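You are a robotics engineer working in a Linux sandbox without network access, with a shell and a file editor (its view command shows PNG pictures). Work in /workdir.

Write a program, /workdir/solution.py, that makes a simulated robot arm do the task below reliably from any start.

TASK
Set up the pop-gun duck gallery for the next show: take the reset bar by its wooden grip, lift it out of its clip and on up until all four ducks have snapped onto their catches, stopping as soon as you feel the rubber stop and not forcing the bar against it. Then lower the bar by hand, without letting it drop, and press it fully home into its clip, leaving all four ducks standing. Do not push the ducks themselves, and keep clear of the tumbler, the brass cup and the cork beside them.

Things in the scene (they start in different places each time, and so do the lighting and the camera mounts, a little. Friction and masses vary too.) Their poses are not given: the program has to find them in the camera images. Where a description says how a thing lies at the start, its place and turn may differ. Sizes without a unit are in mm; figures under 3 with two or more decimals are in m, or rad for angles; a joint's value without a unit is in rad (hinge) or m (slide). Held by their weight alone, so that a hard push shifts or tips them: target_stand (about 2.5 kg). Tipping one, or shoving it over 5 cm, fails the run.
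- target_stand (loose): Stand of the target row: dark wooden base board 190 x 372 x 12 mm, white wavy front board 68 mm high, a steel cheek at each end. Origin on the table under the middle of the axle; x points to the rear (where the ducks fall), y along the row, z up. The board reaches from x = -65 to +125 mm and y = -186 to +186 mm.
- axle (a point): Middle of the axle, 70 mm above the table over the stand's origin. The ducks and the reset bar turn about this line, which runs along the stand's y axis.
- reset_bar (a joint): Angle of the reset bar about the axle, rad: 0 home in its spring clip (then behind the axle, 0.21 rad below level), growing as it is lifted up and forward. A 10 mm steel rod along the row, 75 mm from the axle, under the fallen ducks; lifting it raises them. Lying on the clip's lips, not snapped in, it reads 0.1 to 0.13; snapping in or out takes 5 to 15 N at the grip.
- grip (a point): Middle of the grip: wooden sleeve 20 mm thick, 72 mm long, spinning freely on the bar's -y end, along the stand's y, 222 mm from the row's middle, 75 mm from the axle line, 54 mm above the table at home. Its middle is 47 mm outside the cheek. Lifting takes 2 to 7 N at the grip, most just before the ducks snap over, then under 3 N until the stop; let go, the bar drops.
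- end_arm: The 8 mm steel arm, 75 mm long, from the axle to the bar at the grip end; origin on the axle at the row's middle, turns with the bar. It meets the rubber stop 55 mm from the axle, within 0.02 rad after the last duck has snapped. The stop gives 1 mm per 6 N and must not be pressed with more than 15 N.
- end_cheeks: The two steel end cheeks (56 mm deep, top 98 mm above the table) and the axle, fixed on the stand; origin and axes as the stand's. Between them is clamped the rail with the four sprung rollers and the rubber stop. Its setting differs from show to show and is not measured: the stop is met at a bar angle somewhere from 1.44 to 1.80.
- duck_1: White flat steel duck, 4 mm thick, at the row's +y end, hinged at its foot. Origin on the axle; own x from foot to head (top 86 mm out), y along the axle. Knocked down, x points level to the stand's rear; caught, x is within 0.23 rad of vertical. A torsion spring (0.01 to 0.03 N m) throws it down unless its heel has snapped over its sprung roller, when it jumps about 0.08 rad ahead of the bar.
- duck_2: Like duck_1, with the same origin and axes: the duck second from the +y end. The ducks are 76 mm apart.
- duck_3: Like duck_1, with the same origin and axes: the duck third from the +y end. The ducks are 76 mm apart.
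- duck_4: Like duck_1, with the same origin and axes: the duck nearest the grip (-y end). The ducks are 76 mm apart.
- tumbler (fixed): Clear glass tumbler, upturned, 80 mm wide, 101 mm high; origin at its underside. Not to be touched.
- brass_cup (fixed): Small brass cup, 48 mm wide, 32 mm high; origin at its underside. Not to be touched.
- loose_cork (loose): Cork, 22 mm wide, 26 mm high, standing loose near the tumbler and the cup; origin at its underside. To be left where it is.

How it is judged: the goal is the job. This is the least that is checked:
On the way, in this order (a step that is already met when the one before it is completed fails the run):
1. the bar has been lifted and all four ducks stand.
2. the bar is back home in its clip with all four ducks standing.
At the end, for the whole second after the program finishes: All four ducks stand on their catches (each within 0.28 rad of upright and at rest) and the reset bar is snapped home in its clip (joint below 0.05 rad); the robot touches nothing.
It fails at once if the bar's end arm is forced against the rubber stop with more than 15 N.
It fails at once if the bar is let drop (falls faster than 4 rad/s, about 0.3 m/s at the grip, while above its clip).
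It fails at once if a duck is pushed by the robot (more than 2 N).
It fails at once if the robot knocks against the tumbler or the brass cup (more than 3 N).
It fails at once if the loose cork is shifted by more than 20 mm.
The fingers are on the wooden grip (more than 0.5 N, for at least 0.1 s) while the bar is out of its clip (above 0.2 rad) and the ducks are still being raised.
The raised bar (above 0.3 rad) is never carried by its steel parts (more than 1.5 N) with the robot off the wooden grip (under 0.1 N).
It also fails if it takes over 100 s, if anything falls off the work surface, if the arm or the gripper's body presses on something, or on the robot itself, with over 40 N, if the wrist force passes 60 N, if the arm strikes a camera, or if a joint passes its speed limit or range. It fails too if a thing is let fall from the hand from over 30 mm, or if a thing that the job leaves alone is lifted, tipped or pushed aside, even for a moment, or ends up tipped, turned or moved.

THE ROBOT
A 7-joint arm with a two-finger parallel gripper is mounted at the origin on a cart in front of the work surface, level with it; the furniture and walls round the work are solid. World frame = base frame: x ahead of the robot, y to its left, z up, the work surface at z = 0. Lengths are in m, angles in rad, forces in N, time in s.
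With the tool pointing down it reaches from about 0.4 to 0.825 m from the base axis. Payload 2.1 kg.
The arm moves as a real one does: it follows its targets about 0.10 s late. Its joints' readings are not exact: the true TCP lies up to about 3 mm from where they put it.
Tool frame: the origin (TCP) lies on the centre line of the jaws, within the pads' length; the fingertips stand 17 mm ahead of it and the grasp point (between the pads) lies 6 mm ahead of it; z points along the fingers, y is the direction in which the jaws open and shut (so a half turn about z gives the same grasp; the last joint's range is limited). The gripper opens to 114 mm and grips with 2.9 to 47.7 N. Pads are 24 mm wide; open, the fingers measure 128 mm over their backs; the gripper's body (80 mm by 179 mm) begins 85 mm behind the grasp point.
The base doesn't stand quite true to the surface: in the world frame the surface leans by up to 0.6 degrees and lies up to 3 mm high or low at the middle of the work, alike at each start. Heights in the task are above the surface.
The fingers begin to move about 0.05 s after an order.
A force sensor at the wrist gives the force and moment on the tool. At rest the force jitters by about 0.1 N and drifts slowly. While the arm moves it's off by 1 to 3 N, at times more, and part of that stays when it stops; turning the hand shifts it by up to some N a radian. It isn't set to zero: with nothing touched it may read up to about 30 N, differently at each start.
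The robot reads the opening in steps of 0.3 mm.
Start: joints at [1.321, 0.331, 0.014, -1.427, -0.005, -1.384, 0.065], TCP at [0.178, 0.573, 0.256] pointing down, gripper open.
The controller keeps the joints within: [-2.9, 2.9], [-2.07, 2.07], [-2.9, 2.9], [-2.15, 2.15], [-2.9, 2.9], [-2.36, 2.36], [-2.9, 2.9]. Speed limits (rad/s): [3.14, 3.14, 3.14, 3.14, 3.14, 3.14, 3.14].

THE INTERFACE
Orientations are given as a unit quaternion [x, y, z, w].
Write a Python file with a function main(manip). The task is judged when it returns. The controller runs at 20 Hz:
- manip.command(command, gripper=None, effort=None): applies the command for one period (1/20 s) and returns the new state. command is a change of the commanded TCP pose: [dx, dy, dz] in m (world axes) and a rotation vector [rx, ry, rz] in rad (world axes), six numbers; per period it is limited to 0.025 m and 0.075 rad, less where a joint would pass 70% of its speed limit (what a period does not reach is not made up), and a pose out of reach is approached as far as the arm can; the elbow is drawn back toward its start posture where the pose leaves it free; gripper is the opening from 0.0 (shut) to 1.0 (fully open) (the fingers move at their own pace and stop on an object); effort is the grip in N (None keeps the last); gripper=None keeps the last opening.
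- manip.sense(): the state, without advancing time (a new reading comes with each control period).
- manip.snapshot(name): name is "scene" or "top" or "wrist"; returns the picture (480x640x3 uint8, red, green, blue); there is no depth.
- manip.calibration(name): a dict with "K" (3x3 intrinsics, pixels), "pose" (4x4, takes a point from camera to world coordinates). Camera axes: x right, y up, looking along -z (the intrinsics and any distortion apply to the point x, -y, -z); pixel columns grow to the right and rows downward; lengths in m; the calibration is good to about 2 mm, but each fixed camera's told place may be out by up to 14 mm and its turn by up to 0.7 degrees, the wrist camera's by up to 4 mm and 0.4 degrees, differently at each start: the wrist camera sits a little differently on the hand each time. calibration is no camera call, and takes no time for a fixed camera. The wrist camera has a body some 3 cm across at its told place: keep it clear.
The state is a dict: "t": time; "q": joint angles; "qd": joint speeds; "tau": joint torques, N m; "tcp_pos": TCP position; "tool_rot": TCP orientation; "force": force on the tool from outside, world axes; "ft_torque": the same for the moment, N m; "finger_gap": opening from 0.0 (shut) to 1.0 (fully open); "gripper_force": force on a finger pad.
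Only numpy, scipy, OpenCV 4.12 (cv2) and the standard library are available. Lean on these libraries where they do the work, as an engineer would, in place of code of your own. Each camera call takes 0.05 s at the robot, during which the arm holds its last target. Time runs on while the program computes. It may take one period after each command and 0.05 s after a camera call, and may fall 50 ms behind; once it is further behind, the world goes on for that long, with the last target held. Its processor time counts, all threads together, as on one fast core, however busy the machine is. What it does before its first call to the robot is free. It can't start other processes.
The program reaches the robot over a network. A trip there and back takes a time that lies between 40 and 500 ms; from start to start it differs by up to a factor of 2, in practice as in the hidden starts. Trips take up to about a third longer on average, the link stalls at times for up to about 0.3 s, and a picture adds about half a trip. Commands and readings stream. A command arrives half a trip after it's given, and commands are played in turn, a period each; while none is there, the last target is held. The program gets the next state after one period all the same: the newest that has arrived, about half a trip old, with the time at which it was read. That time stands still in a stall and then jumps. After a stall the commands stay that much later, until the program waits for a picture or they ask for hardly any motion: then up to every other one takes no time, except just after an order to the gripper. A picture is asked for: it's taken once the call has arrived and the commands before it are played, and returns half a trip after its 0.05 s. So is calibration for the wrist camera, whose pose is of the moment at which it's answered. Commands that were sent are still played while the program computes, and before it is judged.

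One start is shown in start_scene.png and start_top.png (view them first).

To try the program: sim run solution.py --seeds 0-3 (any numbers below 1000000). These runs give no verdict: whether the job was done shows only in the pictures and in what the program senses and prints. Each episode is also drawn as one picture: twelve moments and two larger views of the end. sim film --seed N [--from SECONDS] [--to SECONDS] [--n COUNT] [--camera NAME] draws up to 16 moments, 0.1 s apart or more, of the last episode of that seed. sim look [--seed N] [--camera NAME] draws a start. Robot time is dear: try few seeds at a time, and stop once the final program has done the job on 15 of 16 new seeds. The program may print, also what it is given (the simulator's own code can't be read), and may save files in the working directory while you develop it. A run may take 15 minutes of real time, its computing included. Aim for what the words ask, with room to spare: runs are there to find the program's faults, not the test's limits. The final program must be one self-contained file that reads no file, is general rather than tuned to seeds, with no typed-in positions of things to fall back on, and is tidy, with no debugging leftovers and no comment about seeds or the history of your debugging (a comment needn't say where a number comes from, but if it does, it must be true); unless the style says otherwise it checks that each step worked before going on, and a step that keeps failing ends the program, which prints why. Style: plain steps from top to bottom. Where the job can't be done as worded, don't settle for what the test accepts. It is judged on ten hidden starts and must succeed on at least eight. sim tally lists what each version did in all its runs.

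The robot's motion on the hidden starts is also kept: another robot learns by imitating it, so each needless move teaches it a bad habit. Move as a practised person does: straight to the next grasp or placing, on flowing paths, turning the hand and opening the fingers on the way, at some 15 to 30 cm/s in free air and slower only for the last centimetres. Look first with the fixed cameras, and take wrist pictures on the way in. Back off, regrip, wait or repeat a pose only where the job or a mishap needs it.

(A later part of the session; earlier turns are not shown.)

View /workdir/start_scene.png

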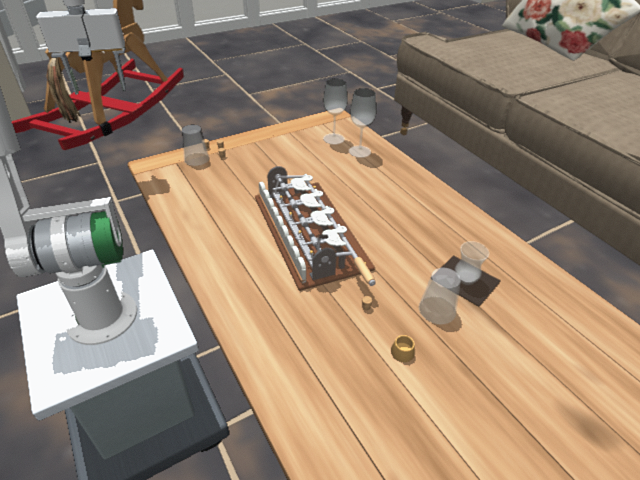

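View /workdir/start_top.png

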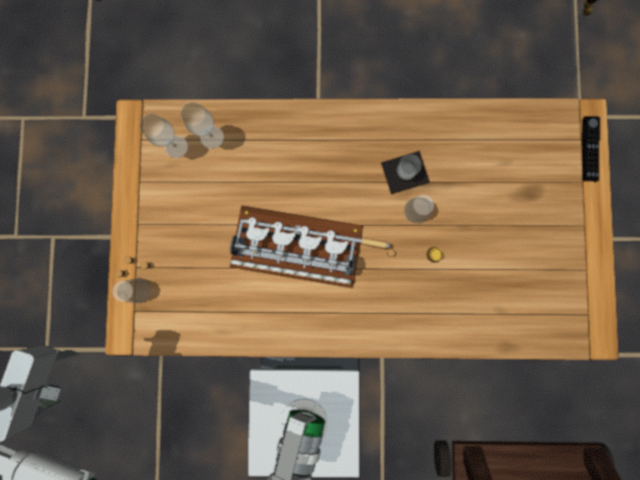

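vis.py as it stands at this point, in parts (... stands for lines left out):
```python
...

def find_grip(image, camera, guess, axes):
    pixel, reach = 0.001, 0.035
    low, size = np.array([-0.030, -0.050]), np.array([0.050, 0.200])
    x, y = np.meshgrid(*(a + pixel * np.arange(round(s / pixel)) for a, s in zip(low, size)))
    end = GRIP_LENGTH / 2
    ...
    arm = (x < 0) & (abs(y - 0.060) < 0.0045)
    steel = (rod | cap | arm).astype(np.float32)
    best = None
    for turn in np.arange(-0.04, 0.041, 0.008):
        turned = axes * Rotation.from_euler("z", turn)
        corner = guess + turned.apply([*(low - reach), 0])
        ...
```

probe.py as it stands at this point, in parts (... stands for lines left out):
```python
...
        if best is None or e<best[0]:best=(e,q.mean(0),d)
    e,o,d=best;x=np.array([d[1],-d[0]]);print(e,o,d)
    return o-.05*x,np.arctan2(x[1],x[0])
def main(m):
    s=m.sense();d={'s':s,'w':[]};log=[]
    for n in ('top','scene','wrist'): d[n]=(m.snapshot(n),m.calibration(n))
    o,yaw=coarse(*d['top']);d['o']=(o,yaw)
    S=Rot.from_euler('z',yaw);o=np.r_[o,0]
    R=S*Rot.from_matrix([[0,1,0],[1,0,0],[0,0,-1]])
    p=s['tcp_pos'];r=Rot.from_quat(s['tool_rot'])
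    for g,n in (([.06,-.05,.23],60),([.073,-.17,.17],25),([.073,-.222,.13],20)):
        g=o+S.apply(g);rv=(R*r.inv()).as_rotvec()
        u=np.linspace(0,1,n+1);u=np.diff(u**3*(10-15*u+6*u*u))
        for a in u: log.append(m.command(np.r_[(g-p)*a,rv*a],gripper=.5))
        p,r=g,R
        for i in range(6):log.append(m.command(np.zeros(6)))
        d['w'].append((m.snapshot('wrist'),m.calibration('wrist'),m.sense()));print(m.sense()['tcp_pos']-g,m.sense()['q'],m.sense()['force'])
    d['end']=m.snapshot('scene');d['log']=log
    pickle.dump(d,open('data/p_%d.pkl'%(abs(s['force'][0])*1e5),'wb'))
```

```bash
cd /workdir; python3 - <<'E'
v=open('vis.py').read()
v=v.replace("np.array([-0.030, -0.050]), np.array([0.050, 0.200])","np.array([-0.012, -0.050]), np.array([0.027, 0.165])").replace("np.arange(-0.04, 0.041, 0.008)","[0.]")
p=open('probe.py').read();p=p[:p.index('def main')].replace('.05*x','.043*x')
open('probe2.py','w').write(v+p+'''
def main(m):
    s=m.sense();d={'s':s,'w':[]};log=[]
    for n in ('top','scene'): d[n]=(m.snapshot(n),m.calibration(n))
    o,yaw=coarse(*d['top']);d['o']=(o,yaw)
    S=Rot.from_euler('z',yaw);o=np.r_[o,0]
    R=S*Rot.from_matrix([[0,1,0],[1,0,0],[0,0,-1]])
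    s=m.sense();print(s['tcp_pos'])
    P=[s['tcp_pos'].copy()];r=Rot.from_quat(s['tool_rot'])
    def st(p,tag,a=0,rv=np.zeros(3),**k):
        s=m.command(np.r_[p-P[0],rv],**k);P[0]=p.copy();log.append(dict(s,cmd=p.copy(),tag=tag,a=a));return s
    def go(g,n,tag,rv=np.zeros(3)):
        p=P[0].copy();u=np.linspace(0,1,n+1);u=u**3*(10-15*u+6*u*u)
        for a,b in zip(u[1:],np.diff(u)): st(p+(g-p)*a,tag,rv=rv*b,gripper=.45)
    g=o+S.apply(grip_at(0))
    go(g+[0,0,.17],60,'go',(R*r.inv()).as_rotvec());go(g+[0,0,.08],16,'go')
    for i in range(5):st(P[0],'w')
    im,cal=m.snapshot('wrist'),m.calibration('wrist');d['w'].append((im,cal,m.sense()))
    off=P[0]-m.sense()['tcp_pos']
    sc,g,_=find_grip(im,cal,g,S);print(sc,g,off);d['g']=g;d['off']=off
    go(g+off+[0,0,.002],20,'down')
    for i in range(6):s=st(P[0],'tare')
    f0=s['force'];d['f0']=f0
    F=lambda s:S.inv().apply(s['force']-f0)
    for i in range(20):s=st(P[0],'close',gripper=0,effort=6)
    for i in range(15):s=st(P[0]+S.apply([np.clip(F(s)[0]*3e-5,-3e-4,3e-4),0,0]),'centre')
    for i in range(15):s=st(P[0]+S.apply([np.clip(F(s)[0]*2e-5,-3e-4,3e-4),0,0]),'sq',gripper=0,effort=35)
    base=P[0]-S.apply(grip_at(0));a=0;dr=0
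    def arc(a,tag):
        nonlocal dr,s
        n=np.array([np.cos(a-.21),0,np.sin(a-.21)]);t=np.array([-n[2],0,n[0]])
        dr+=F(s)@n*1e-5
        s=st(base+S.apply(grip_at(a)+dr*n),tag,a);return -F(s)@t
    while a<1.85:
        a+=.01 if a<.2 else .025 if a<1.1 else .004
        f=arc(a,'up')
        if a>.4 and f>7.5:break
    for i in range(5):arc(a,'hold')
    d['w'].append((m.snapshot('wrist'),m.calibration('wrist'),m.sense()));d['up']=m.snapshot('top'),m.snapshot('scene')
    while a>-.06:
        a-=.025 if a>.25 else .008
        f=arc(a,'dn')
        if f<-18:break
    for i in range(5):arc(a,'hold')
    for i in range(12):st(P[0],'open',gripper=.45)
    go(P[0]+[0,0,.08],16,'away')
    d['end']=m.snapshot('top'),m.snapshot('scene');d['log']=log
    pickle.dump(d,open('data/q_%d.pkl'%(abs(d['s']['force'][0])*1e5),'wb'))
''')
E
sim run probe2.py --seeds 0-1
cat > t2.py <<'E'
from vis import *
import pickle,glob,sys
d=pickle.load(open(sys.argv[1],'rb'));S=Rotation.from_euler('z',d['o'][1]).inv()
for i,s in enumerate(d['log']):
    if i<70 or (s['tag'] in('up','dn') and .3<s['a']<1.1 and i%4) or (s['tag'] in('dn',) and s['a']>1.1 and i%3) or (s['tag'] in('away','down','open','centre','sq') and i%3):continue
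    F=S.apply(s['force']-d['f0']);p=S.apply(s['tcp_pos']-d['g'])*1e3;e=S.apply(s['cmd']-d['off']-s['tcp_pos'])*1e3;a=s['a']
    n=np.array([np.cos(a-.21),0,np.sin(a-.21)]);t=np.array([-n[2],0,n[0]])
    print('%.2f %s %.3f p %.1f %.1f e %.1f %.1f Ft %.1f Fr %.1f Fy %.1f gap %.1f %.0f'%(s['t'],s['tag'],a,p[0],p[2],e[0],e[2],-F@t,F@n,F[1],s['finger_gap']*114,s['gripper_force']))
E
python3 t2.py data/q_418001.pkl
```

```text
seed 0: ran (30.05 s)
  peaks (forces smoothed over 0.04 s; joint_speed as a share of its limit): {'wrist_N': 8.26, 'joint_speed': 0.44}
  printed:
    0.0006401824698509875 [0.60873239 0.07902545] [-0.05122485  0.99868715]
    [0.17611269 0.57512156 0.2529358 ]
    0.9165096879005432 [ 0.64073726 -0.14763267  0.05436551] [ 0.00626532 -0.00946566 -0.00107522]
seed 1: ran (30.3 s)
  peaks (forces smoothed over 0.04 s; joint_speed as a share of its limit): {'wrist_N': 8.58, 'joint_speed': 0.45}
  printed:
    0.0005141488554674389 [0.45617719 0.25303512] [-0.56469525  0.82529951]
    [0.1761126  0.57512548 0.25293682]
    0.8981000185012817 [0.61705789 0.06988775 0.05436551] [-0.00154962  0.00210143 -0.00148448]
seed 0 drawn, picture: /workdir/pics/film_6_0.png
seed 1 drawn, picture: /workdir/pics/film_6_1.png
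2 run
3.83 go 0.000 p 4.2 132.8 e 0.1 -35.5 Ft -1.2 Fr 0.7 Fy -0.5 gap 51.4 0
3.88 go 0.000 p 3.9 122.4 e 0.4 -32.0 Ft -0.0 Fr 1.0 Fy -0.3 gap 51.4 0
3.93 go 0.000 p 3.8 112.5 e 0.5 -27.0 Ft 1.5 Fr -0.8 Fy 0.8 gap 51.4 0
3.98 go 0.000 p 3.6 103.5 e 0.6 -21.0 Ft -0.5 Fr -1.3 Fy 0.3 gap 51.4 0
4.03 go 0.000 p 3.6 96.1 e 0.7 -14.8 Ft -0.3 Fr -1.1 Fy 0.5 gap 51.4 0
4.08 go 0.000 p 3.7 90.4 e 0.5 -9.3 Ft 0.1 Fr 0.3 Fy -1.1 gap 51.4 0
4.13 w 0.000 p 3.8 86.7 e 0.4 -5.6 Ft 0.4 Fr 0.1 Fy -1.9 gap 51.4 0
4.18 w 0.000 p 4.0 84.7 e 0.2 -3.6 Ft 0.3 Fr 0.1 Fy -0.6 gap 51.4 0
4.23 w 0.000 p 4.2 83.9 e 0.0 -2.9 Ft -0.3 Fr -0.1 Fy -0.3 gap 51.4 0
4.28 w 0.000 p 4.4 83.3 e -0.2 -2.2 Ft 0.1 Fr 0.1 Fy -0.1 gap 51.4 0
4.33 w 0.000 p 4.4 82.7 e -0.2 -1.7 Ft 0.1 Fr -0.3 Fy 0.0 gap 51.4 0
4.61 down 0.000 p 4.3 81.3 e -0.1 -0.3 Ft -0.2 Fr -0.2 Fy 0.1 gap 51.4 0
4.76 down 0.000 p 4.5 82.1 e -0.5 -5.6 Ft -0.1 Fr -0.3 Fy -0.1 gap 51.4 0
4.91 down 0.000 p 4.5 79.3 e -1.3 -16.8 Ft -0.4 Fr 0.4 Fy -0.1 gap 51.4 0
5.06 down 0.000 p 4.2 68.6 e -2.1 -27.1 Ft 0.3 Fr -0.0 Fy -1.0 gap 51.4 0
5.21 down 0.000 p 2.7 46.9 e -1.7 -26.3 Ft 0.5 Fr 0.3 Fy -1.5 gap 51.4 0
5.36 down 0.000 p 1.1 24.7 e -0.9 -18.1 Ft -0.5 Fr -0.3 Fy 0.2 gap 51.4 0
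5.51 down 0.000 p 0.2 9.6 e -0.2 -7.5 Ft -0.1 Fr -0.6 Fy -0.8 gap 51.4 0
5.61 tare 0.000 p 0.1 5.1 e -0.1 -3.1 Ft -0.2 Fr -0.2 Fy 0.4 gap 51.4 0
5.66 tare 0.000 p 0.2 4.3 e -0.2 -2.3 Ft -0.0 Fr 0.0 Fy 0.1 gap 51.4 0
5.71 tare 0.000 p 0.3 4.1 e -0.3 -2.1 Ft -0.4 Fr -0.0 Fy -0.5 gap 51.4 0
5.76 tare 0.000 p 0.4 3.8 e -0.4 -1.8 Ft -0.2 Fr 0.0 Fy -0.3 gap 51.4 0
5.81 tare 0.000 p 0.4 3.5 e -0.4 -1.5 Ft -0.2 Fr 0.1 Fy 0.2 gap 51.4 0
5.85 tare 0.000 p 0.3 3.3 e -0.3 -1.3 Ft 0.0 Fr 0.0 Fy 0.0 gap 51.4 0
5.91 close 0.000 p 0.2 2.9 e -0.2 -0.9 Ft -0.2 Fr 0.0 Fy -0.1 gap 51.4 0
5.96 close 0.000 p 0.1 2.7 e -0.1 -0.7 Ft -0.1 Fr 0.1 Fy 0.1 gap 51.4 0
6.01 close 0.000 p 0.0 2.4 e -0.0 -0.4 Ft -0.3 Fr -0.1 Fy 0.3 gap 50.3 0
6.06 close 0.000 p -0.0 2.2 e 0.0 -0.2 Ft -0.1 Fr 0.1 Fy 0.1 gap 45.9 0
6.11 close 0.000 p -0.1 1.9 e 0.1 0.1 Ft -0.0 Fr -0.0 Fy 0.2 gap 39.9 0
6.16 close 0.000 p -0.2 2.0 e 0.2 -0.0 Ft 0.0 Fr -0.2 Fy 0.3 gap 33.3 0
6.21 close 0.000 p -0.1 2.3 e 0.1 -0.3 Ft 0.0 Fr -0.2 Fy -0.1 gap 26.7 0
6.26 close 0.000 p -0.1 2.6 e 0.1 -0.6 Ft 0.5 Fr 0.1 Fy -0.4 gap 20.1 4
6.31 close 0.000 p -0.1 2.6 e 0.1 -0.6 Ft 1.4 Fr 0.1 Fy -0.1 gap 19.8 6
6.36 close 0.000 p -0.1 2.7 e 0.1 -0.7 Ft 1.8 Fr 0.4 Fy -0.1 gap 19.8 6
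6.41 close 0.000 p -0.1 2.7 e 0.1 -0.7 Ft 2.2 Fr 0.5 Fy -0.0 gap 19.8 6
6.46 close 0.000 p -0.1 2.7 e 0.1 -0.7 Ft 2.7 Fr 0.6 Fy -0.2 gap 19.8 6
6.50 close 0.000 p -0.1 2.7 e 0.1 -0.7 Ft 3.0 Fr 0.6 Fy -0.0 gap 19.8 6
6.55 close 0.000 p -0.1 2.7 e 0.1 -0.7 Ft 3.3 Fr 0.6 Fy -0.3 gap 19.8 6
6.61 close 0.000 p -0.1 2.8 e 0.1 -0.8 Ft 3.9 Fr 0.8 Fy -0.1 gap 19.8 6
6.66 close 0.000 p -0.1 2.8 e 0.1 -0.8 Ft 4.0 Fr 0.9 Fy -0.1 gap 19.8 6
6.71 close 0.000 p -0.1 2.9 e 0.1 -0.9 Ft 4.6 Fr 0.8 Fy -0.1 gap 19.8 6
6.76 close 0.000 p -0.1 2.9 e 0.1 -0.9 Ft 4.8 Fr 0.9 Fy -0.2 gap 19.8 6
6.81 close 0.000 p -0.1 2.9 e 0.1 -0.9 Ft 5.3 Fr 1.1 Fy -0.4 gap 19.8 6
6.85 close 0.000 p -0.1 2.9 e 0.1 -0.9 Ft 5.4 Fr 1.2 Fy -0.3 gap 19.8 6
7.01 centre 0.000 p -0.0 3.0 e 0.0 -1.0 Ft 6.5 Fr 1.2 Fy -0.4 gap 19.8 6
7.16 centre 0.000 p -0.0 3.1 e -0.0 -1.1 Ft 7.3 Fr 1.4 Fy -0.1 gap 19.8 6
7.31 centre 0.000 p -0.0 3.1 e -0.0 -1.1 Ft 8.2 Fr 1.7 Fy -0.3 gap 19.8 6
7.46 centre 0.000 p 0.1 3.6 e -0.2 -1.6 Ft 7.7 Fr 1.3 Fy -0.2 gap 19.8 6
7.61 centre 0.000 p 0.2 4.1 e -0.3 -2.1 Ft 7.3 Fr 1.6 Fy -0.2 gap 19.8 6
7.76 sq 0.000 p 0.2 4.2 e -0.3 -2.2 Ft 7.2 Fr 1.7 Fy -0.0 gap 19.5 35
7.91 sq 0.000 p 0.2 4.2 e -0.3 -2.2 Ft 6.9 Fr 1.6 Fy -0.1 gap 19.5 35
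8.06 sq 0.000 p 0.2 4.2 e -0.3 -2.2 Ft 6.7 Fr 1.6 Fy -0.0 gap 19.5 35
8.21 sq 0.000 p 0.2 4.2 e -0.3 -2.2 Ft 6.2 Fr 1.4 Fy 0.1 gap 19.5 35
8.36 sq 0.000 p 0.2 4.2 e -0.3 -2.2 Ft 6.1 Fr 1.4 Fy -0.1 gap 19.5 35
8.41 up 0.010 p 0.2 4.2 e -0.1 -1.5 Ft 6.0 Fr 1.3 Fy -0.0 gap 19.5 35
8.46 up 0.020 p 0.2 4.2 e 0.0 -0.7 Ft 5.9 Fr 1.3 Fy 0.1 gap 19.5 35
8.51 up 0.030 p 0.2 4.2 e 0.2 -0.0 Ft 6.7 Fr 1.3 Fy 0.2 gap 19.5 35
8.56 up 0.040 p 0.2 4.3 e 0.3 0.7 Ft 7.1 Fr 1.5 Fy -0.1 gap 19.5 35
8.61 up 0.050 p 0.3 4.5 e 0.4 1.1 Ft 7.4 Fr 1.2 Fy -0.5 gap 19.5 35
8.66 up 0.060 p 0.4 5.0 e 0.5 1.4 Ft 7.0 Fr 1.0 Fy -0.8 gap 19.5 35
8.71 up 0.070 p 0.5 5.5 e 0.5 1.6 Ft 5.7 Fr 0.7 Fy -0.6 gap 19.5 35
8.76 up 0.080 p 0.6 6.1 e 0.5 1.8 Ft 5.7 Fr 2.1 Fy -0.1 gap 19.5 35
8.81 up 0.090 p 0.7 7.2 e 0.4 1.4 Ft 5.2 Fr 1.4 Fy -0.2 gap 19.5 35
8.86 up 0.100 p 0.9 8.6 e 0.3 0.8 Ft 4.3 Fr 0.2 Fy -0.0 gap 19.5 35
8.91 up 0.110 p 1.1 10.0 e 0.2 0.2 Ft 2.3 Fr -0.0 Fy -0.4 gap 19.5 35
8.96 up 0.120 p 1.3 11.3 e 0.2 -0.4 Ft 2.8 Fr -0.2 Fy -0.6 gap 19.5 35
9.01 up 0.130 p 1.3 11.9 e 0.2 -0.3 Ft 3.6 Fr 0.1 Fy -0.2 gap 19.5 35
9.06 up 0.140 p 1.3 12.1 e 0.2 0.3 Ft 4.1 Fr -0.4 Fy -0.4 gap 19.5 35
9.11 up 0.150 p 1.4 12.6 e 0.2 0.5 Ft 4.0 Fr -0.4 Fy -0.4 gap 19.5 35
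9.16 up 0.160 p 1.4 13.2 e 0.2 0.6 Ft 4.7 Fr 0.3 Fy -0.1 gap 19.5 35
9.21 up 0.170 p 1.5 13.7 e 0.2 1.0 Ft 5.3 Fr -0.3 Fy -0.6 gap 19.5 35
9.26 up 0.180 p 1.5 14.3 e 0.2 1.1 Ft 4.8 Fr -0.0 Fy -0.2 gap 19.5 35
9.30 up 0.190 p 1.5 14.9 e 0.2 1.2 Ft 5.1 Fr -0.1 Fy -0.3 gap 19.5 35
9.36 up 0.200 p 1.6 15.9 e 0.1 1.0 Ft 5.0 Fr 0.2 Fy 0.4 gap 19.5 35
9.41 up 0.225 p 1.6 16.7 e 0.1 2.1 Ft 4.5 Fr -0.5 Fy 0.0 gap 19.5 35
9.45 up 0.250 p 1.6 17.4 e 0.0 3.2 Ft 4.9 Fr -0.4 Fy 0.1 gap 19.5 35
9.45 up 0.275 p 1.6 17.4 e -0.1 5.1 Ft 4.8 Fr -0.5 Fy 0.1 gap 19.5 35
9.56 up 0.300 p 1.6 20.0 e -0.2 4.4 Ft 5.5 Fr -0.3 Fy -0.1 gap 19.5 35
9.76 up 0.400 p 1.2 26.4 e -0.9 5.4 Ft 5.2 Fr -0.8 Fy -0.1 gap 19.5 35
9.96 up 0.500 p 0.0 33.9 e -1.6 5.1 Ft 5.3 Fr -2.3 Fy 0.0 gap 19.5 35
10.16 up 0.600 p -1.9 41.2 e -2.2 4.9 Ft 5.5 Fr -2.4 Fy 1.1 gap 19.5 35
10.36 up 0.700 p -4.5 48.3 e -2.9 4.5 Ft 4.7 Fr -4.3 Fy -0.1 gap 19.5 35
10.56 up 0.800 p -6.1 55.8 e -5.4 3.3 Ft 4.5 Fr -4.9 Fy 0.2 gap 19.5 35
10.76 up 0.900 p -10.0 62.0 e -6.1 3.0 Ft 3.3 Fr -4.9 Fy -0.3 gap 19.5 35
10.96 up 1.000 p -14.6 67.8 e -6.6 2.5 Ft 5.1 Fr -4.2 Fy -0.1 gap 19.5 35
11.16 up 1.100 p -19.3 72.8 e -7.5 2.4 Ft 3.6 Fr -5.6 Fy 0.4 gap 19.5 35
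11.21 up 1.104 p -20.5 73.9 e -6.6 1.4 Ft 4.0 Fr -5.5 Fy 0.7 gap 19.5 35
11.26 up 1.108 p -21.8 75.0 e -5.6 0.4 Ft 3.4 Fr -5.0 Fy -0.5 gap 19.5 35
11.31 up 1.112 p -23.2 76.3 e -4.4 -0.7 Ft 3.6 Fr -4.5 Fy -0.8 gap 19.5 35
11.36 up 1.116 p -24.5 77.3 e -3.3 -1.6 Ft 3.1 Fr -4.6 Fy -0.3 gap 19.5 35
11.41 up 1.120 p -25.1 77.8 e -3.0 -1.9 Ft 4.1 Fr -4.2 Fy -0.5 gap 19.5 35
11.46 up 1.124 p -25.4 78.0 e -3.0 -2.0 Ft 4.2 Fr -3.7 Fy -0.4 gap 19.5 35
11.51 up 1.128 p -25.7 78.2 e -2.9 -2.1 Ft 4.2 Fr -3.7 Fy -0.3 gap 19.5 35
11.56 up 1.132 p -26.0 78.4 e -2.9 -2.1 Ft 3.5 Fr -3.0 Fy -0.3 gap 19.5 35
11.61 up 1.136 p -26.4 78.6 e -2.8 -2.2 Ft 3.4 Fr -3.1 Fy -0.6 gap 19.5 35
11.66 up 1.140 p -27.0 78.6 e -2.4 -2.0 Ft 3.4 Fr -2.6 Fy -0.5 gap 19.5 35
11.71 up 1.144 p -27.5 78.6 e -2.2 -1.9 Ft 3.6 Fr -2.8 Fy -0.3 gap 19.5 35
11.76 up 1.148 p -27.8 78.7 e -2.1 -1.8 Ft 3.7 Fr -2.6 Fy -0.4 gap 19.5 35
11.81 up 1.152 p -28.2 78.8 e -2.0 -1.8 Ft 3.7 Fr -2.7 Fy -0.1 gap 19.5 35
11.86 up 1.156 p -28.6 79.0 e -1.9 -1.7 Ft 3.5 Fr -2.6 Fy -0.1 gap 19.5 35
11.91 up 1.160 p -28.9 79.1 e -1.8 -1.7 Ft 4.0 Fr -2.2 Fy -0.0 gap 19.5 35
11.96 up 1.164 p -29.2 79.2 e -1.7 -1.7 Ft 4.4 Fr -2.3 Fy 0.1 gap 19.5 35
12.01 up 1.168 p -29.5 79.3 e -1.7 -1.7 Ft 4.2 Fr -2.8 Fy -0.2 gap 19.5 35
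12.06 up 1.172 p -29.8 79.5 e -1.6 -1.6 Ft 4.1 Fr -2.6 Fy 0.5 gap 19.5 35
12.11 up 1.176 p -30.1 79.6 e -1.6 -1.6 Ft 3.9 Fr -2.3 Fy 0.1 gap 19.5 35
12.16 up 1.180 p -30.4 79.7 e -1.5 -1.6 Ft 4.0 Fr -2.5 Fy 0.5 gap 19.5 35
12.21 up 1.184 p -30.7 79.9 e -1.5 -1.6 Ft 3.6 Fr -2.3 Fy 0.2 gap 19.5 35
12.26 up 1.188 p -31.0 80.0 e -1.4 -1.6 Ft 3.7 Fr -2.4 Fy 1.1 gap 19.5 35
12.31 up 1.192 p -31.3 80.1 e -1.4 -1.6 Ft 3.5 Fr -2.4 Fy 0.8 gap 19.5 35
12.36 up 1.196 p -31.6 80.3 e -1.4 -1.6 Ft 3.9 Fr -2.4 Fy 1.1 gap 19.5 35
12.41 up 1.200 p -31.9 80.4 e -1.4 -1.6 Ft 3.2 Fr -2.6 Fy 1.2 gap 19.5 35
12.46 up 1.204 p -32.2 80.5 e -1.3 -1.6 Ft 3.2 Fr -2.4 Fy 1.2 gap 19.5 35
12.51 up 1.208 p -32.4 80.7 e -1.4 -1.6 Ft 3.8 Fr -2.3 Fy 1.4 gap 19.5 35
12.56 up 1.212 p -32.6 80.8 e -1.4 -1.6 Ft 3.7 Fr -2.1 Fy 1.2 gap 19.5 35
12.61 up 1.216 p -32.8 81.0 e -1.4 -1.6 Ft 3.6 Fr -2.1 Fy 1.2 gap 19.5 35
12.66 up 1.220 p -33.1 81.1 e -1.5 -1.6 Ft 3.7 Fr -1.7 Fy 0.8 gap 19.5 35
12.71 up 1.224 p -33.3 81.3 e -1.5 -1.6 Ft 3.5 Fr -1.9 Fy 0.7 gap 19.5 35
12.76 up 1.228 p -33.6 81.4 e -1.5 -1.6 Ft 3.4 Fr -1.8 Fy 0.9 gap 19.5 35
12.81 up 1.232 p -33.8 81.6 e -1.5 -1.6 Ft 3.8 Fr -1.7 Fy 1.3 gap 19.5 35
12.86 up 1.236 p -34.0 81.7 e -1.5 -1.7 Ft 3.6 Fr -1.9 Fy 0.8 gap 19.5 35
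12.91 up 1.240 p -34.3 81.9 e -1.6 -1.7 Ft 3.7 Fr -1.8 Fy 0.6 gap 19.5 35
12.96 up 1.244 p -34.5 82.0 e -1.6 -1.7 Ft 3.6 Fr -1.2 Fy 0.5 gap 19.5 35
13.01 up 1.248 p -34.8 82.2 e -1.6 -1.7 Ft 3.7 Fr -1.3 Fy 0.3 gap 19.5 35
13.06 up 1.252 p -35.0 82.3 e -1.6 -1.7 Ft 3.7 Fr -1.3 Fy 0.6 gap 19.5 35
13.10 up 1.256 p -35.2 82.5 e -1.7 -1.7 Ft 3.8 Fr -1.4 Fy 0.9 gap 19.5 35
13.16 up 1.260 p -35.5 82.6 e -1.6 -1.7 Ft 3.6 Fr -1.0 Fy 0.6 gap 19.5 35
13.21 up 1.264 p -35.7 82.8 e -1.6 -1.8 Ft 3.6 Fr -1.0 Fy 0.5 gap 19.5 35
13.25 up 1.268 p -35.9 82.9 e -1.7 -1.7 Ft 3.5 Fr -1.1 Fy 0.6 gap 19.5 35
13.31 up 1.272 p -36.2 83.1 e -1.7 -1.8 Ft 3.6 Fr -1.2 Fy 0.4 gap 19.5 35
13.36 up 1.276 p -36.8 83.1 e -1.4 -1.7 Ft 3.5 Fr -1.6 Fy 0.3 gap 19.5 35
13.40 up 1.280 p -37.2 83.0 e -1.2 -1.5 Ft 3.2 Fr -2.0 Fy 0.4 gap 19.5 35
13.46 up 1.284 p -37.7 83.0 e -1.0 -1.3 Ft 2.9 Fr -2.0 Fy 0.7 gap 19.5 35
13.51 up 1.288 p -37.9 83.1 e -1.0 -1.3 Ft 3.1 Fr -2.2 Fy 0.8 gap 19.5 35
13.56 up 1.292 p -38.2 83.2 e -1.0 -1.3 Ft 3.0 Fr -2.2 Fy 0.5 gap 19.5 35
13.61 up 1.296 p -38.4 83.3 e -1.1 -1.3 Ft 3.3 Fr -2.2 Fy 0.5 gap 19.5 35
13.66 up 1.300 p -38.7 83.5 e -1.1 -1.3 Ft 3.3 Fr -2.2 Fy 0.0 gap 19.5 35
13.71 up 1.304 p -38.9 83.6 e -1.1 -1.4 Ft 3.1 Fr -2.3 Fy 0.1 gap 19.5 35
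13.76 up 1.308 p -39.2 83.8 e -1.1 -1.4 Ft 3.4 Fr -2.3 Fy 0.1 gap 19.5 35
13.81 up 1.312 p -39.4 83.9 e -1.2 -1.4 Ft 3.0 Fr -2.3 Fy 0.1 gap 19.5 35
13.85 up 1.316 p -39.6 84.0 e -1.2 -1.4 Ft 3.1 Fr -2.2 Fy 0.2 gap 19.5 35
13.91 up 1.320 p -39.9 84.2 e -1.2 -1.5 Ft 2.9 Fr -2.1 Fy 0.1 gap 19.5 35
13.96 up 1.324 p -40.2 84.3 e -1.2 -1.5 Ft 2.2 Fr -2.1 Fy 0.1 gap 19.5 35
14.01 up 1.328 p -40.4 84.5 e -1.2 -1.6 Ft 2.8 Fr -2.1 Fy 0.2 gap 19.5 35
14.06 up 1.332 p -40.7 84.6 e -1.3 -1.6 Ft 3.0 Fr -2.2 Fy 0.5 gap 19.5 35
14.10 up 1.336 p -40.9 84.7 e -1.3 -1.6 Ft 2.7 Fr -1.9 Fy 0.2 gap 19.5 35
14.16 up 1.340 p -41.2 84.9 e -1.3 -1.6 Ft 3.1 Fr -2.1 Fy 0.2 gap 19.5 35
14.21 up 1.344 p -41.4 85.0 e -1.3 -1.7 Ft 3.1 Fr -1.8 Fy -0.1 gap 19.5 35
14.26 up 1.348 p -41.7 85.1 e -1.3 -1.7 Ft 3.1 Fr -2.3 Fy -0.2 gap 19.5 35
14.31 up 1.352 p -41.9 85.3 e -1.4 -1.7 Ft 2.9 Fr -1.9 Fy -0.0 gap 19.5 35
14.35 up 1.356 p -42.1 85.4 e -1.4 -1.7 Ft 3.1 Fr -1.9 Fy -0.2 gap 19.5 35
14.40 up 1.360 p -42.4 85.5 e -1.4 -1.7 Ft 3.3 Fr -1.9 Fy -0.6 gap 19.5 35
14.46 up 1.364 p -42.6 85.6 e -1.5 -1.8 Ft 3.2 Fr -1.9 Fy -0.5 gap 19.5 35
14.51 up 1.368 p -42.8 85.7 e -1.5 -1.8 Ft 2.9 Fr -1.3 Fy -0.2 gap 19.5 35
14.55 up 1.372 p -43.1 85.8 e -1.6 -1.8 Ft 3.0 Fr -1.7 Fy -0.3 gap 19.5 35
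14.60 up 1.376 p -43.3 85.9 e -1.6 -1.8 Ft 3.0 Fr -1.6 Fy -0.0 gap 19.5 35
14.66 up 1.380 p -43.6 86.1 e -1.6 -1.8 Ft 2.9 Fr -1.8 Fy -0.2 gap 19.5 35
14.71 up 1.384 p -43.9 86.2 e -1.6 -1.9 Ft 3.1 Fr -1.5 Fy -0.1 gap 19.5 35
14.76 up 1.388 p -44.1 86.3 e -1.6 -1.9 Ft 3.1 Fr -1.4 Fy -0.2 gap 19.5 35
14.81 up 1.392 p -44.4 86.4 e -1.6 -1.9 Ft 3.3 Fr -0.9 Fy 0.1 gap 19.5 35
14.86 up 1.396 p -44.6 86.6 e -1.6 -1.9 Ft 2.9 Fr -1.4 Fy -0.4 gap 19.5 35
14.91 up 1.400 p -44.9 86.7 e -1.7 -1.9 Ft 3.0 Fr -1.3 Fy -0.4 gap 19.5 35
14.96 up 1.404 p -45.1 86.8 e -1.7 -2.0 Ft 2.9 Fr -0.8 Fy -0.2 gap 19.5 35
15.01 up 1.408 p -45.4 86.9 e -1.7 -2.0 Ft 2.8 Fr -1.0 Fy -0.3 gap 19.5 35
15.06 up 1.412 p -45.7 87.0 e -1.7 -2.0 Ft 2.9 Fr -0.5 Fy 0.0 gap 19.5 35
15.11 up 1.416 p -45.9 87.1 e -1.7 -2.0 Ft 2.9 Fr -0.4 Fy -0.0 gap 19.5 35
15.16 up 1.420 p -46.2 87.2 e -1.7 -2.0 Ft 2.7 Fr -0.6 Fy -0.1 gap 19.5 35
15.21 up 1.424 p -46.4 87.3 e -1.7 -2.0 Ft 2.7 Fr -0.2 Fy -0.5 gap 19.5 35
15.26 up 1.428 p -46.7 87.4 e -1.8 -2.0 Ft 2.8 Fr -0.2 Fy -0.5 gap 19.5 35
15.31 up 1.432 p -47.0 87.5 e -1.8 -2.0 Ft 2.8 Fr -0.1 Fy -0.5 gap 19.5 35
15.36 up 1.436 p -47.2 87.7 e -1.8 -2.0 Ft 3.1 Fr 0.1 Fy -0.8 gap 19.5 35
15.41 up 1.440 p -47.5 87.8 e -1.8 -2.1 Ft 2.9 Fr 0.6 Fy -0.8 gap 19.5 35
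15.46 up 1.444 p -47.8 87.9 e -1.8 -2.1 Ft 3.0 Fr 0.7 Fy -0.3 gap 19.5 35
15.51 up 1.448 p -48.0 88.0 e -1.8 -2.1 Ft 2.8 Fr 0.5 Fy -0.8 gap 19.5 35
15.56 up 1.452 p -48.3 88.1 e -1.8 -2.1 Ft 2.8 Fr 0.6 Fy -1.2 gap 19.5 35
15.61 up 1.456 p -48.6 88.2 e -1.8 -2.1 Ft 3.1 Fr 0.8 Fy -0.9 gap 19.5 35
15.66 up 1.460 p -48.8 88.3 e -1.8 -2.1 Ft 3.7 Fr 0.8 Fy -0.8 gap 19.5 35
15.70 up 1.464 p -49.1 88.4 e -1.8 -2.1 Ft 3.2 Fr 1.3 Fy -0.5 gap 19.5 35
15.76 up 1.468 p -49.4 88.5 e -1.8 -2.1 Ft 3.7 Fr 1.5 Fy -0.5 gap 19.5 35
15.81 up 1.472 p -49.6 88.6 e -1.8 -2.1 Ft 3.1 Fr 1.5 Fy -0.7 gap 19.5 35
15.86 up 1.476 p -49.9 88.7 e -1.8 -2.1 Ft 3.1 Fr 1.4 Fy -0.5 gap 19.5 35
15.91 up 1.480 p -50.2 88.8 e -1.8 -2.1 Ft 3.1 Fr 1.5 Fy -0.1 gap 19.5 35
15.96 up 1.484 p -50.5 88.9 e -1.8 -2.1 Ft 3.1 Fr 1.7 Fy -0.3 gap 19.5 35
16.01 up 1.488 p -50.7 89.0 e -1.8 -2.1 Ft 2.7 Fr 2.2 Fy -0.3 gap 19.5 35
16.06 up 1.492 p -51.0 89.1 e -1.8 -2.0 Ft 3.3 Fr 2.2 Fy -0.6 gap 19.5 35
16.11 up 1.496 p -51.3 89.2 e -1.8 -2.0 Ft 2.9 Fr 2.3 Fy -0.5 gap 19.5 35
16.15 up 1.500 p -51.5 89.2 e -1.8 -2.0 Ft 3.1 Fr 2.1 Fy -0.5 gap 19.5 35
16.21 up 1.504 p -51.9 89.3 e -1.8 -2.0 Ft 3.0 Fr 2.3 Fy -0.8 gap 19.5 35
16.25 up 1.508 p -52.1 89.4 e -1.8 -2.0 Ft 3.0 Fr 2.7 Fy -0.8 gap 19.5 35
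16.31 up 1.512 p -52.4 89.5 e -1.7 -2.0 Ft 2.8 Fr 2.8 Fy -1.0 gap 19.5 35
16.36 up 1.516 p -52.7 89.6 e -1.8 -2.0 Ft 3.0 Fr 2.9 Fy -0.8 gap 19.5 35
16.40 up 1.520 p -52.9 89.7 e -1.8 -1.9 Ft 2.5 Fr 2.8 Fy -0.8 gap 19.5 35
16.40 up 1.524 p -52.9 89.7 e -2.1 -1.8 Ft 2.5 Fr 2.8 Fy -0.8 gap 19.5 35
16.51 up 1.528 p -53.4 89.9 e -1.8 -1.9 Ft 3.4 Fr 3.0 Fy -0.4 gap 19.5 35
16.55 up 1.532 p -53.7 89.9 e -1.9 -1.9 Ft 3.4 Fr 2.8 Fy -0.4 gap 19.5 35
16.60 up 1.536 p -54.2 89.9 e -1.6 -1.7 Ft 3.0 Fr 2.6 Fy -0.7 gap 19.5 35
16.66 up 1.540 p -54.6 89.8 e -1.5 -1.6 Ft 3.1 Fr 2.5 Fy -0.3 gap 19.5 35
16.71 up 1.544 p -54.9 89.8 e -1.5 -1.5 Ft 3.3 Fr 2.5 Fy -0.1 gap 19.5 35
16.76 up 1.548 p -55.1 89.9 e -1.5 -1.5 Ft 3.3 Fr 2.2 Fy -0.1 gap 19.5 35
16.81 up 1.552 p -55.4 90.0 e -1.5 -1.5 Ft 3.5 Fr 2.1 Fy -0.3 gap 19.5 35
16.86 up 1.556 p -55.6 90.1 e -1.6 -1.5 Ft 3.9 Fr 2.2 Fy -0.7 gap 19.5 35
16.90 up 1.560 p -55.9 90.1 e -1.5 -1.5 Ft 4.4 Fr 1.9 Fy -0.6 gap 19.5 35
16.96 up 1.564 p -56.5 90.0 e -1.2 -1.3 Ft 3.4 Fr 1.3 Fy -0.9 gap 19.5 35
17.01 up 1.568 p -56.8 90.1 e -1.2 -1.2 Ft 3.8 Fr 1.5 Fy -0.9 gap 19.5 35
17.06 up 1.572 p -57.1 90.1 e -1.2 -1.2 Ft 3.9 Fr 1.5 Fy -0.7 gap 19.5 35
17.11 up 1.576 p -57.4 90.2 e -1.1 -1.2 Ft 3.7 Fr 1.6 Fy -0.3 gap 19.5 35
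17.16 up 1.580 p -57.8 90.2 e -1.1 -1.2 Ft 3.6 Fr 1.0 Fy -0.2 gap 19.5 35
17.21 up 1.584 p -58.1 90.2 e -1.0 -1.1 Ft 4.1 Fr 0.1 Fy -0.5 gap 19.5 35
17.26 up 1.588 p -58.5 90.3 e -1.0 -1.1 Ft 3.8 Fr 0.2 Fy -0.5 gap 19.5 35
17.31 up 1.592 p -58.8 90.3 e -1.0 -1.1 Ft 3.6 Fr -0.4 Fy -0.4 gap 19.5 35
17.36 up 1.596 p -59.1 90.4 e -0.9 -1.1 Ft 3.8 Fr -0.6 Fy -0.7 gap 19.5 35
17.41 up 1.600 p -59.3 90.5 e -1.0 -1.1 Ft 4.2 Fr -1.0 Fy -0.6 gap 19.5 35
17.46 up 1.604 p -59.6 90.5 e -1.0 -1.1 Ft 4.0 Fr -1.3 Fy -0.6 gap 19.5 35
17.51 up 1.608 p -59.9 90.5 e -1.0 -1.1 Ft 4.0 Fr -1.7 Fy -0.8 gap 19.5 35
17.56 up 1.612 p -60.2 90.6 e -0.9 -1.1 Ft 3.8 Fr -2.3 Fy -0.4 gap 19.5 35
17.61 up 1.616 p -60.5 90.6 e -0.9 -1.1 Ft 3.9 Fr -2.3 Fy -0.0 gap 19.5 35
17.66 up 1.620 p -60.8 90.6 e -1.0 -1.1 Ft 3.7 Fr -2.5 Fy -0.1 gap 19.5 35
17.71 up 1.624 p -61.1 90.7 e -0.9 -1.2 Ft 3.4 Fr -2.9 Fy -0.3 gap 19.5 35
17.76 up 1.628 p -61.4 90.7 e -0.9 -1.2 Ft 3.6 Fr -3.0 Fy -0.1 gap 19.5 35
17.81 up 1.632 p -61.7 90.7 e -0.9 -1.2 Ft 3.8 Fr -3.1 Fy -0.0 gap 19.5 35
17.86 up 1.636 p -62.0 90.7 e -1.0 -1.2 Ft 4.1 Fr -3.6 Fy 0.4 gap 19.5 35
17.91 up 1.640 p -62.3 90.8 e -1.0 -1.2 Ft 4.0 Fr -3.8 Fy 0.3 gap 19.5 35
17.96 up 1.644 p -62.5 90.8 e -1.0 -1.2 Ft 3.9 Fr -3.6 Fy 0.4 gap 19.5 35
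18.01 up 1.648 p -62.8 90.8 e -1.0 -1.2 Ft 3.9 Fr -3.9 Fy 0.2 gap 19.5 35
18.06 up 1.652 p -63.1 90.8 e -1.0 -1.3 Ft 4.2 Fr -4.1 Fy 0.1 gap 19.5 35
18.11 up 1.656 p -63.4 90.9 e -1.0 -1.3 Ft 4.1 Fr -4.2 Fy 0.3 gap 19.5 35
18.16 up 1.660 p -63.6 90.9 e -1.0 -1.4 Ft 4.1 Fr -4.6 Fy 0.2 gap 19.5 35
18.21 up 1.664 p -63.9 91.0 e -1.1 -1.4 Ft 3.7 Fr -5.0 Fy 0.2 gap 19.5 35
18.26 up 1.668 p -64.2 91.0 e -1.1 -1.5 Ft 3.9 Fr -4.9 Fy 0.1 gap 19.5 35
18.31 up 1.672 p -64.4 91.0 e -1.1 -1.5 Ft 4.1 Fr -4.8 Fy -0.0 gap 19.5 35
18.36 up 1.676 p -64.7 91.0 e -1.1 -1.5 Ft 4.0 Fr -4.8 Fy 0.1 gap 19.5 35
18.41 up 1.680 p -65.0 91.1 e -1.1 -1.6 Ft 3.9 Fr -5.0 Fy 0.1 gap 19.5 35
18.46 up 1.684 p -65.3 91.1 e -1.2 -1.6 Ft 3.9 Fr -5.3 Fy 0.1 gap 19.5 35
18.51 up 1.688 p -65.5 91.1 e -1.2 -1.7 Ft 3.9 Fr -5.3 Fy 0.3 gap 19.5 35
18.56 up 1.692 p -65.8 91.1 e -1.2 -1.7 Ft 3.5 Fr -5.0 Fy 0.3 gap 19.5 35
18.61 up 1.696 p -66.1 91.1 e -1.2 -1.7 Ft 3.8 Fr -5.6 Fy 0.4 gap 19.5 35
18.66 up 1.700 p -66.3 91.1 e -1.3 -1.8 Ft 4.1 Fr -6.0 Fy 0.4 gap 19.5 35
18.71 up 1.704 p -66.6 91.1 e -1.3 -1.8 Ft 4.0 Fr -5.6 Fy 0.6 gap 19.5 35
18.76 up 1.708 p -66.9 91.2 e -1.3 -1.9 Ft 3.7 Fr -5.7 Fy 0.5 gap 19.5 35
18.81 up 1.712 p -67.1 91.2 e -1.4 -1.9 Ft 4.1 Fr -5.7 Fy 1.0 gap 19.5 35
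18.86 up 1.716 p -67.4 91.2 e -1.4 -2.0 Ft 4.0 Fr -5.9 Fy 0.9 gap 19.5 35
18.91 up 1.720 p -67.6 91.2 e -1.4 -2.0 Ft 4.3 Fr -5.9 Fy 0.3 gap 19.5 35
18.96 up 1.724 p -67.9 91.2 e -1.5 -2.1 Ft 4.2 Fr -5.8 Fy 0.4 gap 19.5 35
19.01 up 1.728 p -68.1 91.2 e -1.5 -2.1 Ft 3.9 Fr -6.2 Fy 0.1 gap 19.5 35
19.06 up 1.732 p -68.4 91.2 e -1.5 -2.2 Ft 4.0 Fr -5.7 Fy 0.2 gap 19.5 35
19.11 up 1.736 p -68.6 91.2 e -1.6 -2.2 Ft 4.1 Fr -5.6 Fy 0.2 gap 19.5 35
19.16 up 1.740 p -68.9 91.2 e -1.6 -2.3 Ft 3.9 Fr -5.5 Fy 0.4 gap 19.5 35
19.21 up 1.744 p -69.1 91.2 e -1.6 -2.3 Ft 3.9 Fr -5.5 Fy 0.6 gap 19.5 35
19.26 up 1.748 p -69.4 91.2 e -1.7 -2.4 Ft 3.8 Fr -5.5 Fy 0.7 gap 19.5 35
19.31 up 1.752 p -69.6 91.2 e -1.7 -2.4 Ft 3.9 Fr -5.4 Fy 0.5 gap 19.5 35
19.36 up 1.756 p -69.9 91.2 e -1.8 -2.5 Ft 3.7 Fr -5.9 Fy 0.3 gap 19.5 35
19.41 up 1.760 p -70.1 91.2 e -1.8 -2.5 Ft 4.0 Fr -5.3 Fy 0.5 gap 19.5 35
19.46 up 1.764 p -70.4 91.2 e -1.8 -2.6 Ft 4.0 Fr -4.9 Fy 0.6 gap 19.5 35
19.50 up 1.768 p -70.6 91.2 e -1.9 -2.6 Ft 4.2 Fr -4.6 Fy 0.6 gap 19.5 35
19.56 up 1.772 p -70.9 91.2 e -1.9 -2.7 Ft 4.6 Fr -4.3 Fy 0.5 gap 19.5 35
19.61 up 1.776 p -71.1 91.3 e -2.0 -2.7 Ft 4.7 Fr -4.3 Fy 1.0 gap 19.5 35
19.66 up 1.780 p -71.3 91.3 e -2.0 -2.8 Ft 4.4 Fr -3.6 Fy 1.1 gap 19.5 35
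19.71 up 1.784 p -71.5 91.3 e -2.1 -2.9 Ft 4.5 Fr -3.1 Fy 0.6 gap 19.5 35
19.76 up 1.788 p -71.7 91.3 e -2.2 -2.9 Ft 4.7 Fr -3.1 Fy 0.6 gap 19.5 35
19.80 up 1.792 p -71.9 91.3 e -2.3 -3.0 Ft 4.7 Fr -2.7 Fy 0.8 gap 19.5 35
19.86 up 1.796 p -72.2 91.4 e -2.3 -3.0 Ft 4.8 Fr -2.4 Fy 0.2 gap 19.5 35
19.91 up 1.800 p -72.4 91.4 e -2.3 -3.1 Ft 4.9 Fr -2.0 Fy 0.2 gap 19.5 35
19.96 up 1.804 p -72.7 91.4 e -2.4 -3.1 Ft 5.1 Fr -1.3 Fy 0.3 gap 19.5 35
20.01 up 1.808 p -72.9 91.4 e -2.4 -3.1 Ft 5.0 Fr -1.7 Fy 0.5 gap 19.5 35
20.06 up 1.812 p -73.1 91.4 e -2.5 -3.2 Ft 5.3 Fr -1.6 Fy 0.4 gap 19.5 35
20.11 up 1.816 p -73.4 91.4 e -2.5 -3.2 Ft 5.6 Fr -1.4 Fy 0.1 gap 19.5 35
20.16 up 1.820 p -73.6 91.4 e -2.6 -3.3 Ft 5.4 Fr -1.3 Fy 0.3 gap 19.5 35
20.21 up 1.824 p -73.9 91.5 e -2.6 -3.3 Ft 5.1 Fr -1.2 Fy 0.5 gap 19.5 35
20.26 up 1.828 p -74.1 91.5 e -2.6 -3.3 Ft 5.4 Fr -1.3 Fy 0.4 gap 19.5 36
20.31 up 1.832 p -74.3 91.5 e -2.7 -3.4 Ft 5.2 Fr -1.5 Fy 0.6 gap 19.5 36
20.36 up 1.836 p -74.6 91.5 e -2.7 -3.4 Ft 5.0 Fr -1.4 Fy 0.3 gap 19.5 36
20.41 up 1.840 p -74.8 91.5 e -2.7 -3.5 Ft 5.2 Fr -1.1 Fy 0.5 gap 19.5 36
20.46 up 1.844 p -75.1 91.6 e -2.8 -3.5 Ft 5.4 Fr -1.1 Fy 0.3 gap 19.5 36
20.51 up 1.848 p -75.3 91.6 e -2.8 -3.6 Ft 5.3 Fr -1.0 Fy 0.2 gap 19.5 36
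20.56 up 1.852 p -75.6 91.7 e -2.8 -3.7 Ft 5.5 Fr -0.8 Fy 0.3 gap 19.5 36
20.61 hold 1.852 p -75.9 91.7 e -2.5 -3.8 Ft 5.6 Fr -0.5 Fy 0.4 gap 19.5 36
20.66 hold 1.852 p -76.2 91.8 e -2.3 -3.8 Ft 5.3 Fr -0.6 Fy 0.3 gap 19.5 36
20.71 hold 1.852 p -76.4 91.8 e -2.0 -3.9 Ft 5.3 Fr -0.4 Fy 0.6 gap 19.5 36
20.76 hold 1.852 p -76.7 91.9 e -1.7 -3.9 Ft 5.1 Fr 0.7 Fy 0.5 gap 19.5 36
20.81 hold 1.852 p -76.8 91.9 e -1.7 -3.9 Ft 5.0 Fr 1.5 Fy 0.6 gap 19.5 36
21.51 dn 1.777 p -76.8 91.8 e 3.6 -3.6 Ft 5.1 Fr 2.7 Fy 0.6 gap 19.5 36
21.66 dn 1.702 p -74.8 91.5 e 6.9 -3.4 Ft 4.4 Fr -0.3 Fy 1.5 gap 19.5 36
21.81 dn 1.627 p -70.2 90.2 e 7.6 -2.8 Ft 3.6 Fr 0.2 Fy 1.2 gap 19.5 36
21.96 dn 1.552 p -65.3 88.6 e 7.9 -2.2 Ft 2.6 Fr -1.1 Fy 2.0 gap 19.5 36
22.11 dn 1.477 p -60.5 86.6 e 8.2 -1.7 Ft 2.3 Fr -3.5 Fy -0.0 gap 19.5 36
22.26 dn 1.402 p -54.8 85.4 e 7.5 -2.3 Ft 1.7 Fr -4.3 Fy -0.3 gap 19.5 35
22.40 dn 1.327 p -49.8 83.9 e 7.2 -3.1 Ft 2.3 Fr -5.6 Fy -0.1 gap 19.5 35
22.56 dn 1.252 p -44.4 82.0 e 6.4 -3.8 Ft 2.7 Fr -5.7 Fy -1.2 gap 19.5 35
22.71 dn 1.177 p -40.0 79.8 e 6.3 -4.6 Ft 3.5 Fr -5.4 Fy -1.2 gap 19.5 35
22.86 dn 1.102 p -35.9 77.1 e 6.3 -5.1 Ft 4.3 Fr -5.5 Fy -0.6 gap 19.5 35
22.91 dn 1.077 p -34.1 76.1 e 5.8 -5.3 Ft 2.6 Fr -5.1 Fy -0.9 gap 19.5 35
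23.11 dn 0.977 p -27.9 71.6 e 4.6 -5.7 Ft 3.2 Fr -5.8 Fy -0.8 gap 19.5 35
23.31 dn 0.877 p -22.5 66.8 e 3.6 -6.3 Ft 3.7 Fr -5.5 Fy -0.4 gap 19.5 35
23.51 dn 0.777 p -18.2 61.3 e 3.1 -6.5 Ft 4.3 Fr -5.1 Fy 0.6 gap 19.5 35
23.71 dn 0.677 p -14.4 55.5 e 2.5 -6.8 Ft 3.5 Fr -5.1 Fy -0.5 gap 19.5 35
23.91 dn 0.577 p -11.2 49.4 e 1.9 -7.1 Ft 4.8 Fr -3.9 Fy -0.3 gap 19.5 35
24.06 dn 0.477 p -9.4 45.1 e 2.2 -9.4 Ft 5.6 Fr -4.3 Fy 0.6 gap 19.5 35
24.31 dn 0.377 p -7.3 39.3 e 1.4 -10.3 Ft 5.2 Fr -3.2 Fy 0.3 gap 19.5 35
24.51 dn 0.277 p -6.1 37.2 e 0.9 -15.0 Ft 4.8 Fr -3.4 Fy 0.3 gap 19.5 35
24.56 dn 0.252 p -5.5 35.7 e 0.3 -15.2 Ft 4.4 Fr -3.0 Fy 1.0 gap 19.5 35
24.61 dn 0.227 p -4.9 34.3 e -0.3 -15.5 Ft 4.6 Fr -2.2 Fy 0.9 gap 19.5 35
24.66 dn 0.219 p -4.3 32.8 e -0.9 -14.6 Ft 4.8 Fr -3.3 Fy 1.6 gap 19.5 35
24.71 dn 0.211 p -3.6 31.4 e -1.7 -13.7 Ft 5.3 Fr -3.8 Fy 0.7 gap 19.5 35
24.76 dn 0.203 p -2.9 30.0 e -2.4 -12.8 Ft 5.5 Fr -3.5 Fy 0.6 gap 19.5 35
24.81 dn 0.195 p -2.6 28.3 e -2.7 -11.6 Ft 4.9 Fr -3.2 Fy 0.7 gap 19.5 35
24.86 dn 0.187 p -2.4 26.4 e -3.0 -10.4 Ft 5.0 Fr -1.2 Fy 0.5 gap 19.5 35
24.91 dn 0.179 p -2.2 24.7 e -3.1 -9.1 Ft 4.9 Fr -1.6 Fy 0.7 gap 19.5 35
24.96 dn 0.171 p -2.1 23.0 e -3.3 -8.0 Ft 5.1 Fr -0.5 Fy 0.4 gap 19.5 35
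25.01 dn 0.163 p -2.1 21.8 e -3.3 -7.4 Ft 4.9 Fr -0.1 Fy -0.8 gap 19.5 35
25.05 dn 0.155 p -2.1 21.2 e -3.4 -7.3 Ft 5.0 Fr 0.4 Fy -0.5 gap 19.5 35
25.11 dn 0.147 p -2.0 20.4 e -3.4 -7.0 Ft 5.3 Fr 0.3 Fy -0.0 gap 19.5 35
25.16 dn 0.139 p -2.0 19.7 e -3.5 -6.9 Ft 4.6 Fr 0.2 Fy -0.6 gap 19.5 35
25.21 dn 0.131 p -2.0 19.0 e -3.5 -6.7 Ft 4.4 Fr 0.5 Fy -0.4 gap 19.5 35
25.26 dn 0.123 p -2.0 18.3 e -3.6 -6.6 Ft 4.7 Fr 1.2 Fy -0.8 gap 19.5 35
25.31 dn 0.115 p -2.3 17.9 e -3.4 -6.7 Ft 4.2 Fr 1.2 Fy -0.7 gap 19.5 35
25.36 dn 0.107 p -2.7 17.3 e -3.0 -6.6 Ft 4.5 Fr 1.0 Fy -0.4 gap 19.5 35
25.41 dn 0.099 p -3.3 16.6 e -2.4 -6.5 Ft 4.6 Fr 1.4 Fy 0.2 gap 19.5 35
25.46 dn 0.091 p -3.6 15.9 e -2.1 -6.4 Ft 4.8 Fr 1.3 Fy 0.0 gap 19.5 35
25.51 dn 0.083 p -3.9 15.3 e -1.9 -6.3 Ft 4.3 Fr 1.9 Fy -0.7 gap 19.5 35
25.55 dn 0.075 p -4.2 14.8 e -1.7 -6.3 Ft 4.6 Fr 1.7 Fy -0.6 gap 19.5 35
25.61 dn 0.067 p -4.4 14.1 e -1.5 -6.2 Ft 4.6 Fr 2.1 Fy -0.6 gap 19.5 35
25.66 dn 0.059 p -4.6 13.5 e -1.4 -6.1 Ft 4.6 Fr 1.7 Fy 0.1 gap 19.5 35
25.71 dn 0.051 p -4.8 13.0 e -1.3 -6.1 Ft 3.3 Fr 1.2 Fy -0.1 gap 19.5 35
25.76 dn 0.043 p -4.8 12.9 e -1.4 -6.6 Ft 1.6 Fr 1.0 Fy 0.2 gap 19.5 35
25.81 dn 0.035 p -4.8 12.7 e -1.5 -6.9 Ft 0.9 Fr 0.5 Fy 0.2 gap 19.5 35
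25.86 dn 0.027 p -4.8 12.2 e -1.5 -7.0 Ft 1.3 Fr 0.7 Fy 0.2 gap 19.5 35
25.91 dn 0.019 p -4.9 11.5 e -1.5 -6.9 Ft 0.2 Fr 0.7 Fy 0.1 gap 19.5 35
25.96 dn 0.011 p -4.9 11.2 e -1.6 -7.1 Ft -0.8 Fr 0.1 Fy -0.0 gap 19.5 35
26.01 dn 0.003 p -4.9 11.0 e -1.7 -7.3 Ft -1.8 Fr -0.6 Fy 0.1 gap 19.5 35
26.06 dn -0.005 p -5.0 10.4 e -1.8 -7.4 Ft -1.7 Fr -0.7 Fy 0.0 gap 19.5 35
26.10 dn -0.013 p -5.0 9.7 e -1.8 -7.2 Ft -1.3 Fr 0.1 Fy -0.2 gap 19.5 35
26.16 dn -0.021 p -5.2 8.6 e -1.8 -6.6 Ft 1.2 Fr 1.5 Fy -0.8 gap 19.5 35
26.21 dn -0.029 p -5.3 7.7 e -1.8 -6.2 Ft 1.9 Fr 1.4 Fy -0.7 gap 19.5 35
26.26 dn -0.037 p -5.5 6.7 e -1.7 -5.8 Ft 2.2 Fr 2.1 Fy -0.6 gap 19.5 35
26.31 dn -0.045 p -5.6 5.9 e -1.7 -5.5 Ft 3.2 Fr 2.9 Fy -0.7 gap 19.5 35
26.36 dn -0.053 p -6.2 5.1 e -1.3 -5.3 Ft 3.5 Fr 2.4 Fy -1.5 gap 19.5 35
26.41 dn -0.061 p -6.8 4.3 e -0.8 -5.0 Ft 3.9 Fr 2.8 Fy -0.7 gap 19.5 35
26.46 hold -0.061 p -7.4 3.5 e -0.2 -4.2 Ft 4.4 Fr 2.4 Fy -0.3 gap 19.5 35
26.51 hold -0.061 p -7.6 2.9 e 0.1 -3.5 Ft 3.9 Fr 2.4 Fy 0.0 gap 19.5 35
26.56 hold -0.061 p -7.6 2.8 e 0.1 -3.5 Ft 3.2 Fr 1.6 Fy 0.3 gap 19.5 35
26.60 hold -0.061 p -7.6 2.7 e 0.1 -3.4 Ft 2.0 Fr 0.6 Fy -0.0 gap 19.5 35
26.66 hold -0.061 p -7.6 2.7 e 0.1 -3.4 Ft 0.5 Fr -0.1 Fy 0.5 gap 19.5 35
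26.76 open 0.000 p -7.6 2.6 e 0.2 -3.3 Ft -1.0 Fr -0.4 Fy -0.0 gap 19.5 35
26.91 open 0.000 p -7.7 2.2 e 0.2 -2.9 Ft 0.2 Fr -0.2 Fy 0.4 gap 24.1 0
26.92 open 0.000 p -7.7 2.1 e 0.2 -2.8 Ft 0.2 Fr -0.1 Fy 0.2 gap 25.0 0
27.21 open 0.000 p -7.9 1.4 e 0.5 -2.0 Ft -0.0 Fr -0.3 Fy 0.1 gap 50.8 0
27.36 away 0.000 p -7.6 1.3 e 0.1 -0.7 Ft 0.2 Fr -0.0 Fy 0.2 gap 51.4 0
27.51 away 0.000 p -7.4 1.3 e -0.1 12.4 Ft -0.5 Fr 0.3 Fy 0.4 gap 51.4 0
27.66 away 0.000 p -7.6 1.3 e 0.1 38.0 Ft -0.2 Fr 0.0 Fy 0.4 gap 51.4 0
27.81 away 0.000 p -11.9 11.9 e 4.5 53.0 Ft -0.1 Fr -0.2 Fy 0.9 gap 51.4 0
27.95 away 0.000 p -7.5 38.0 e -0.0 40.1 Ft -0.2 Fr -0.5 Fy -1.1 gap 51.4 0
```

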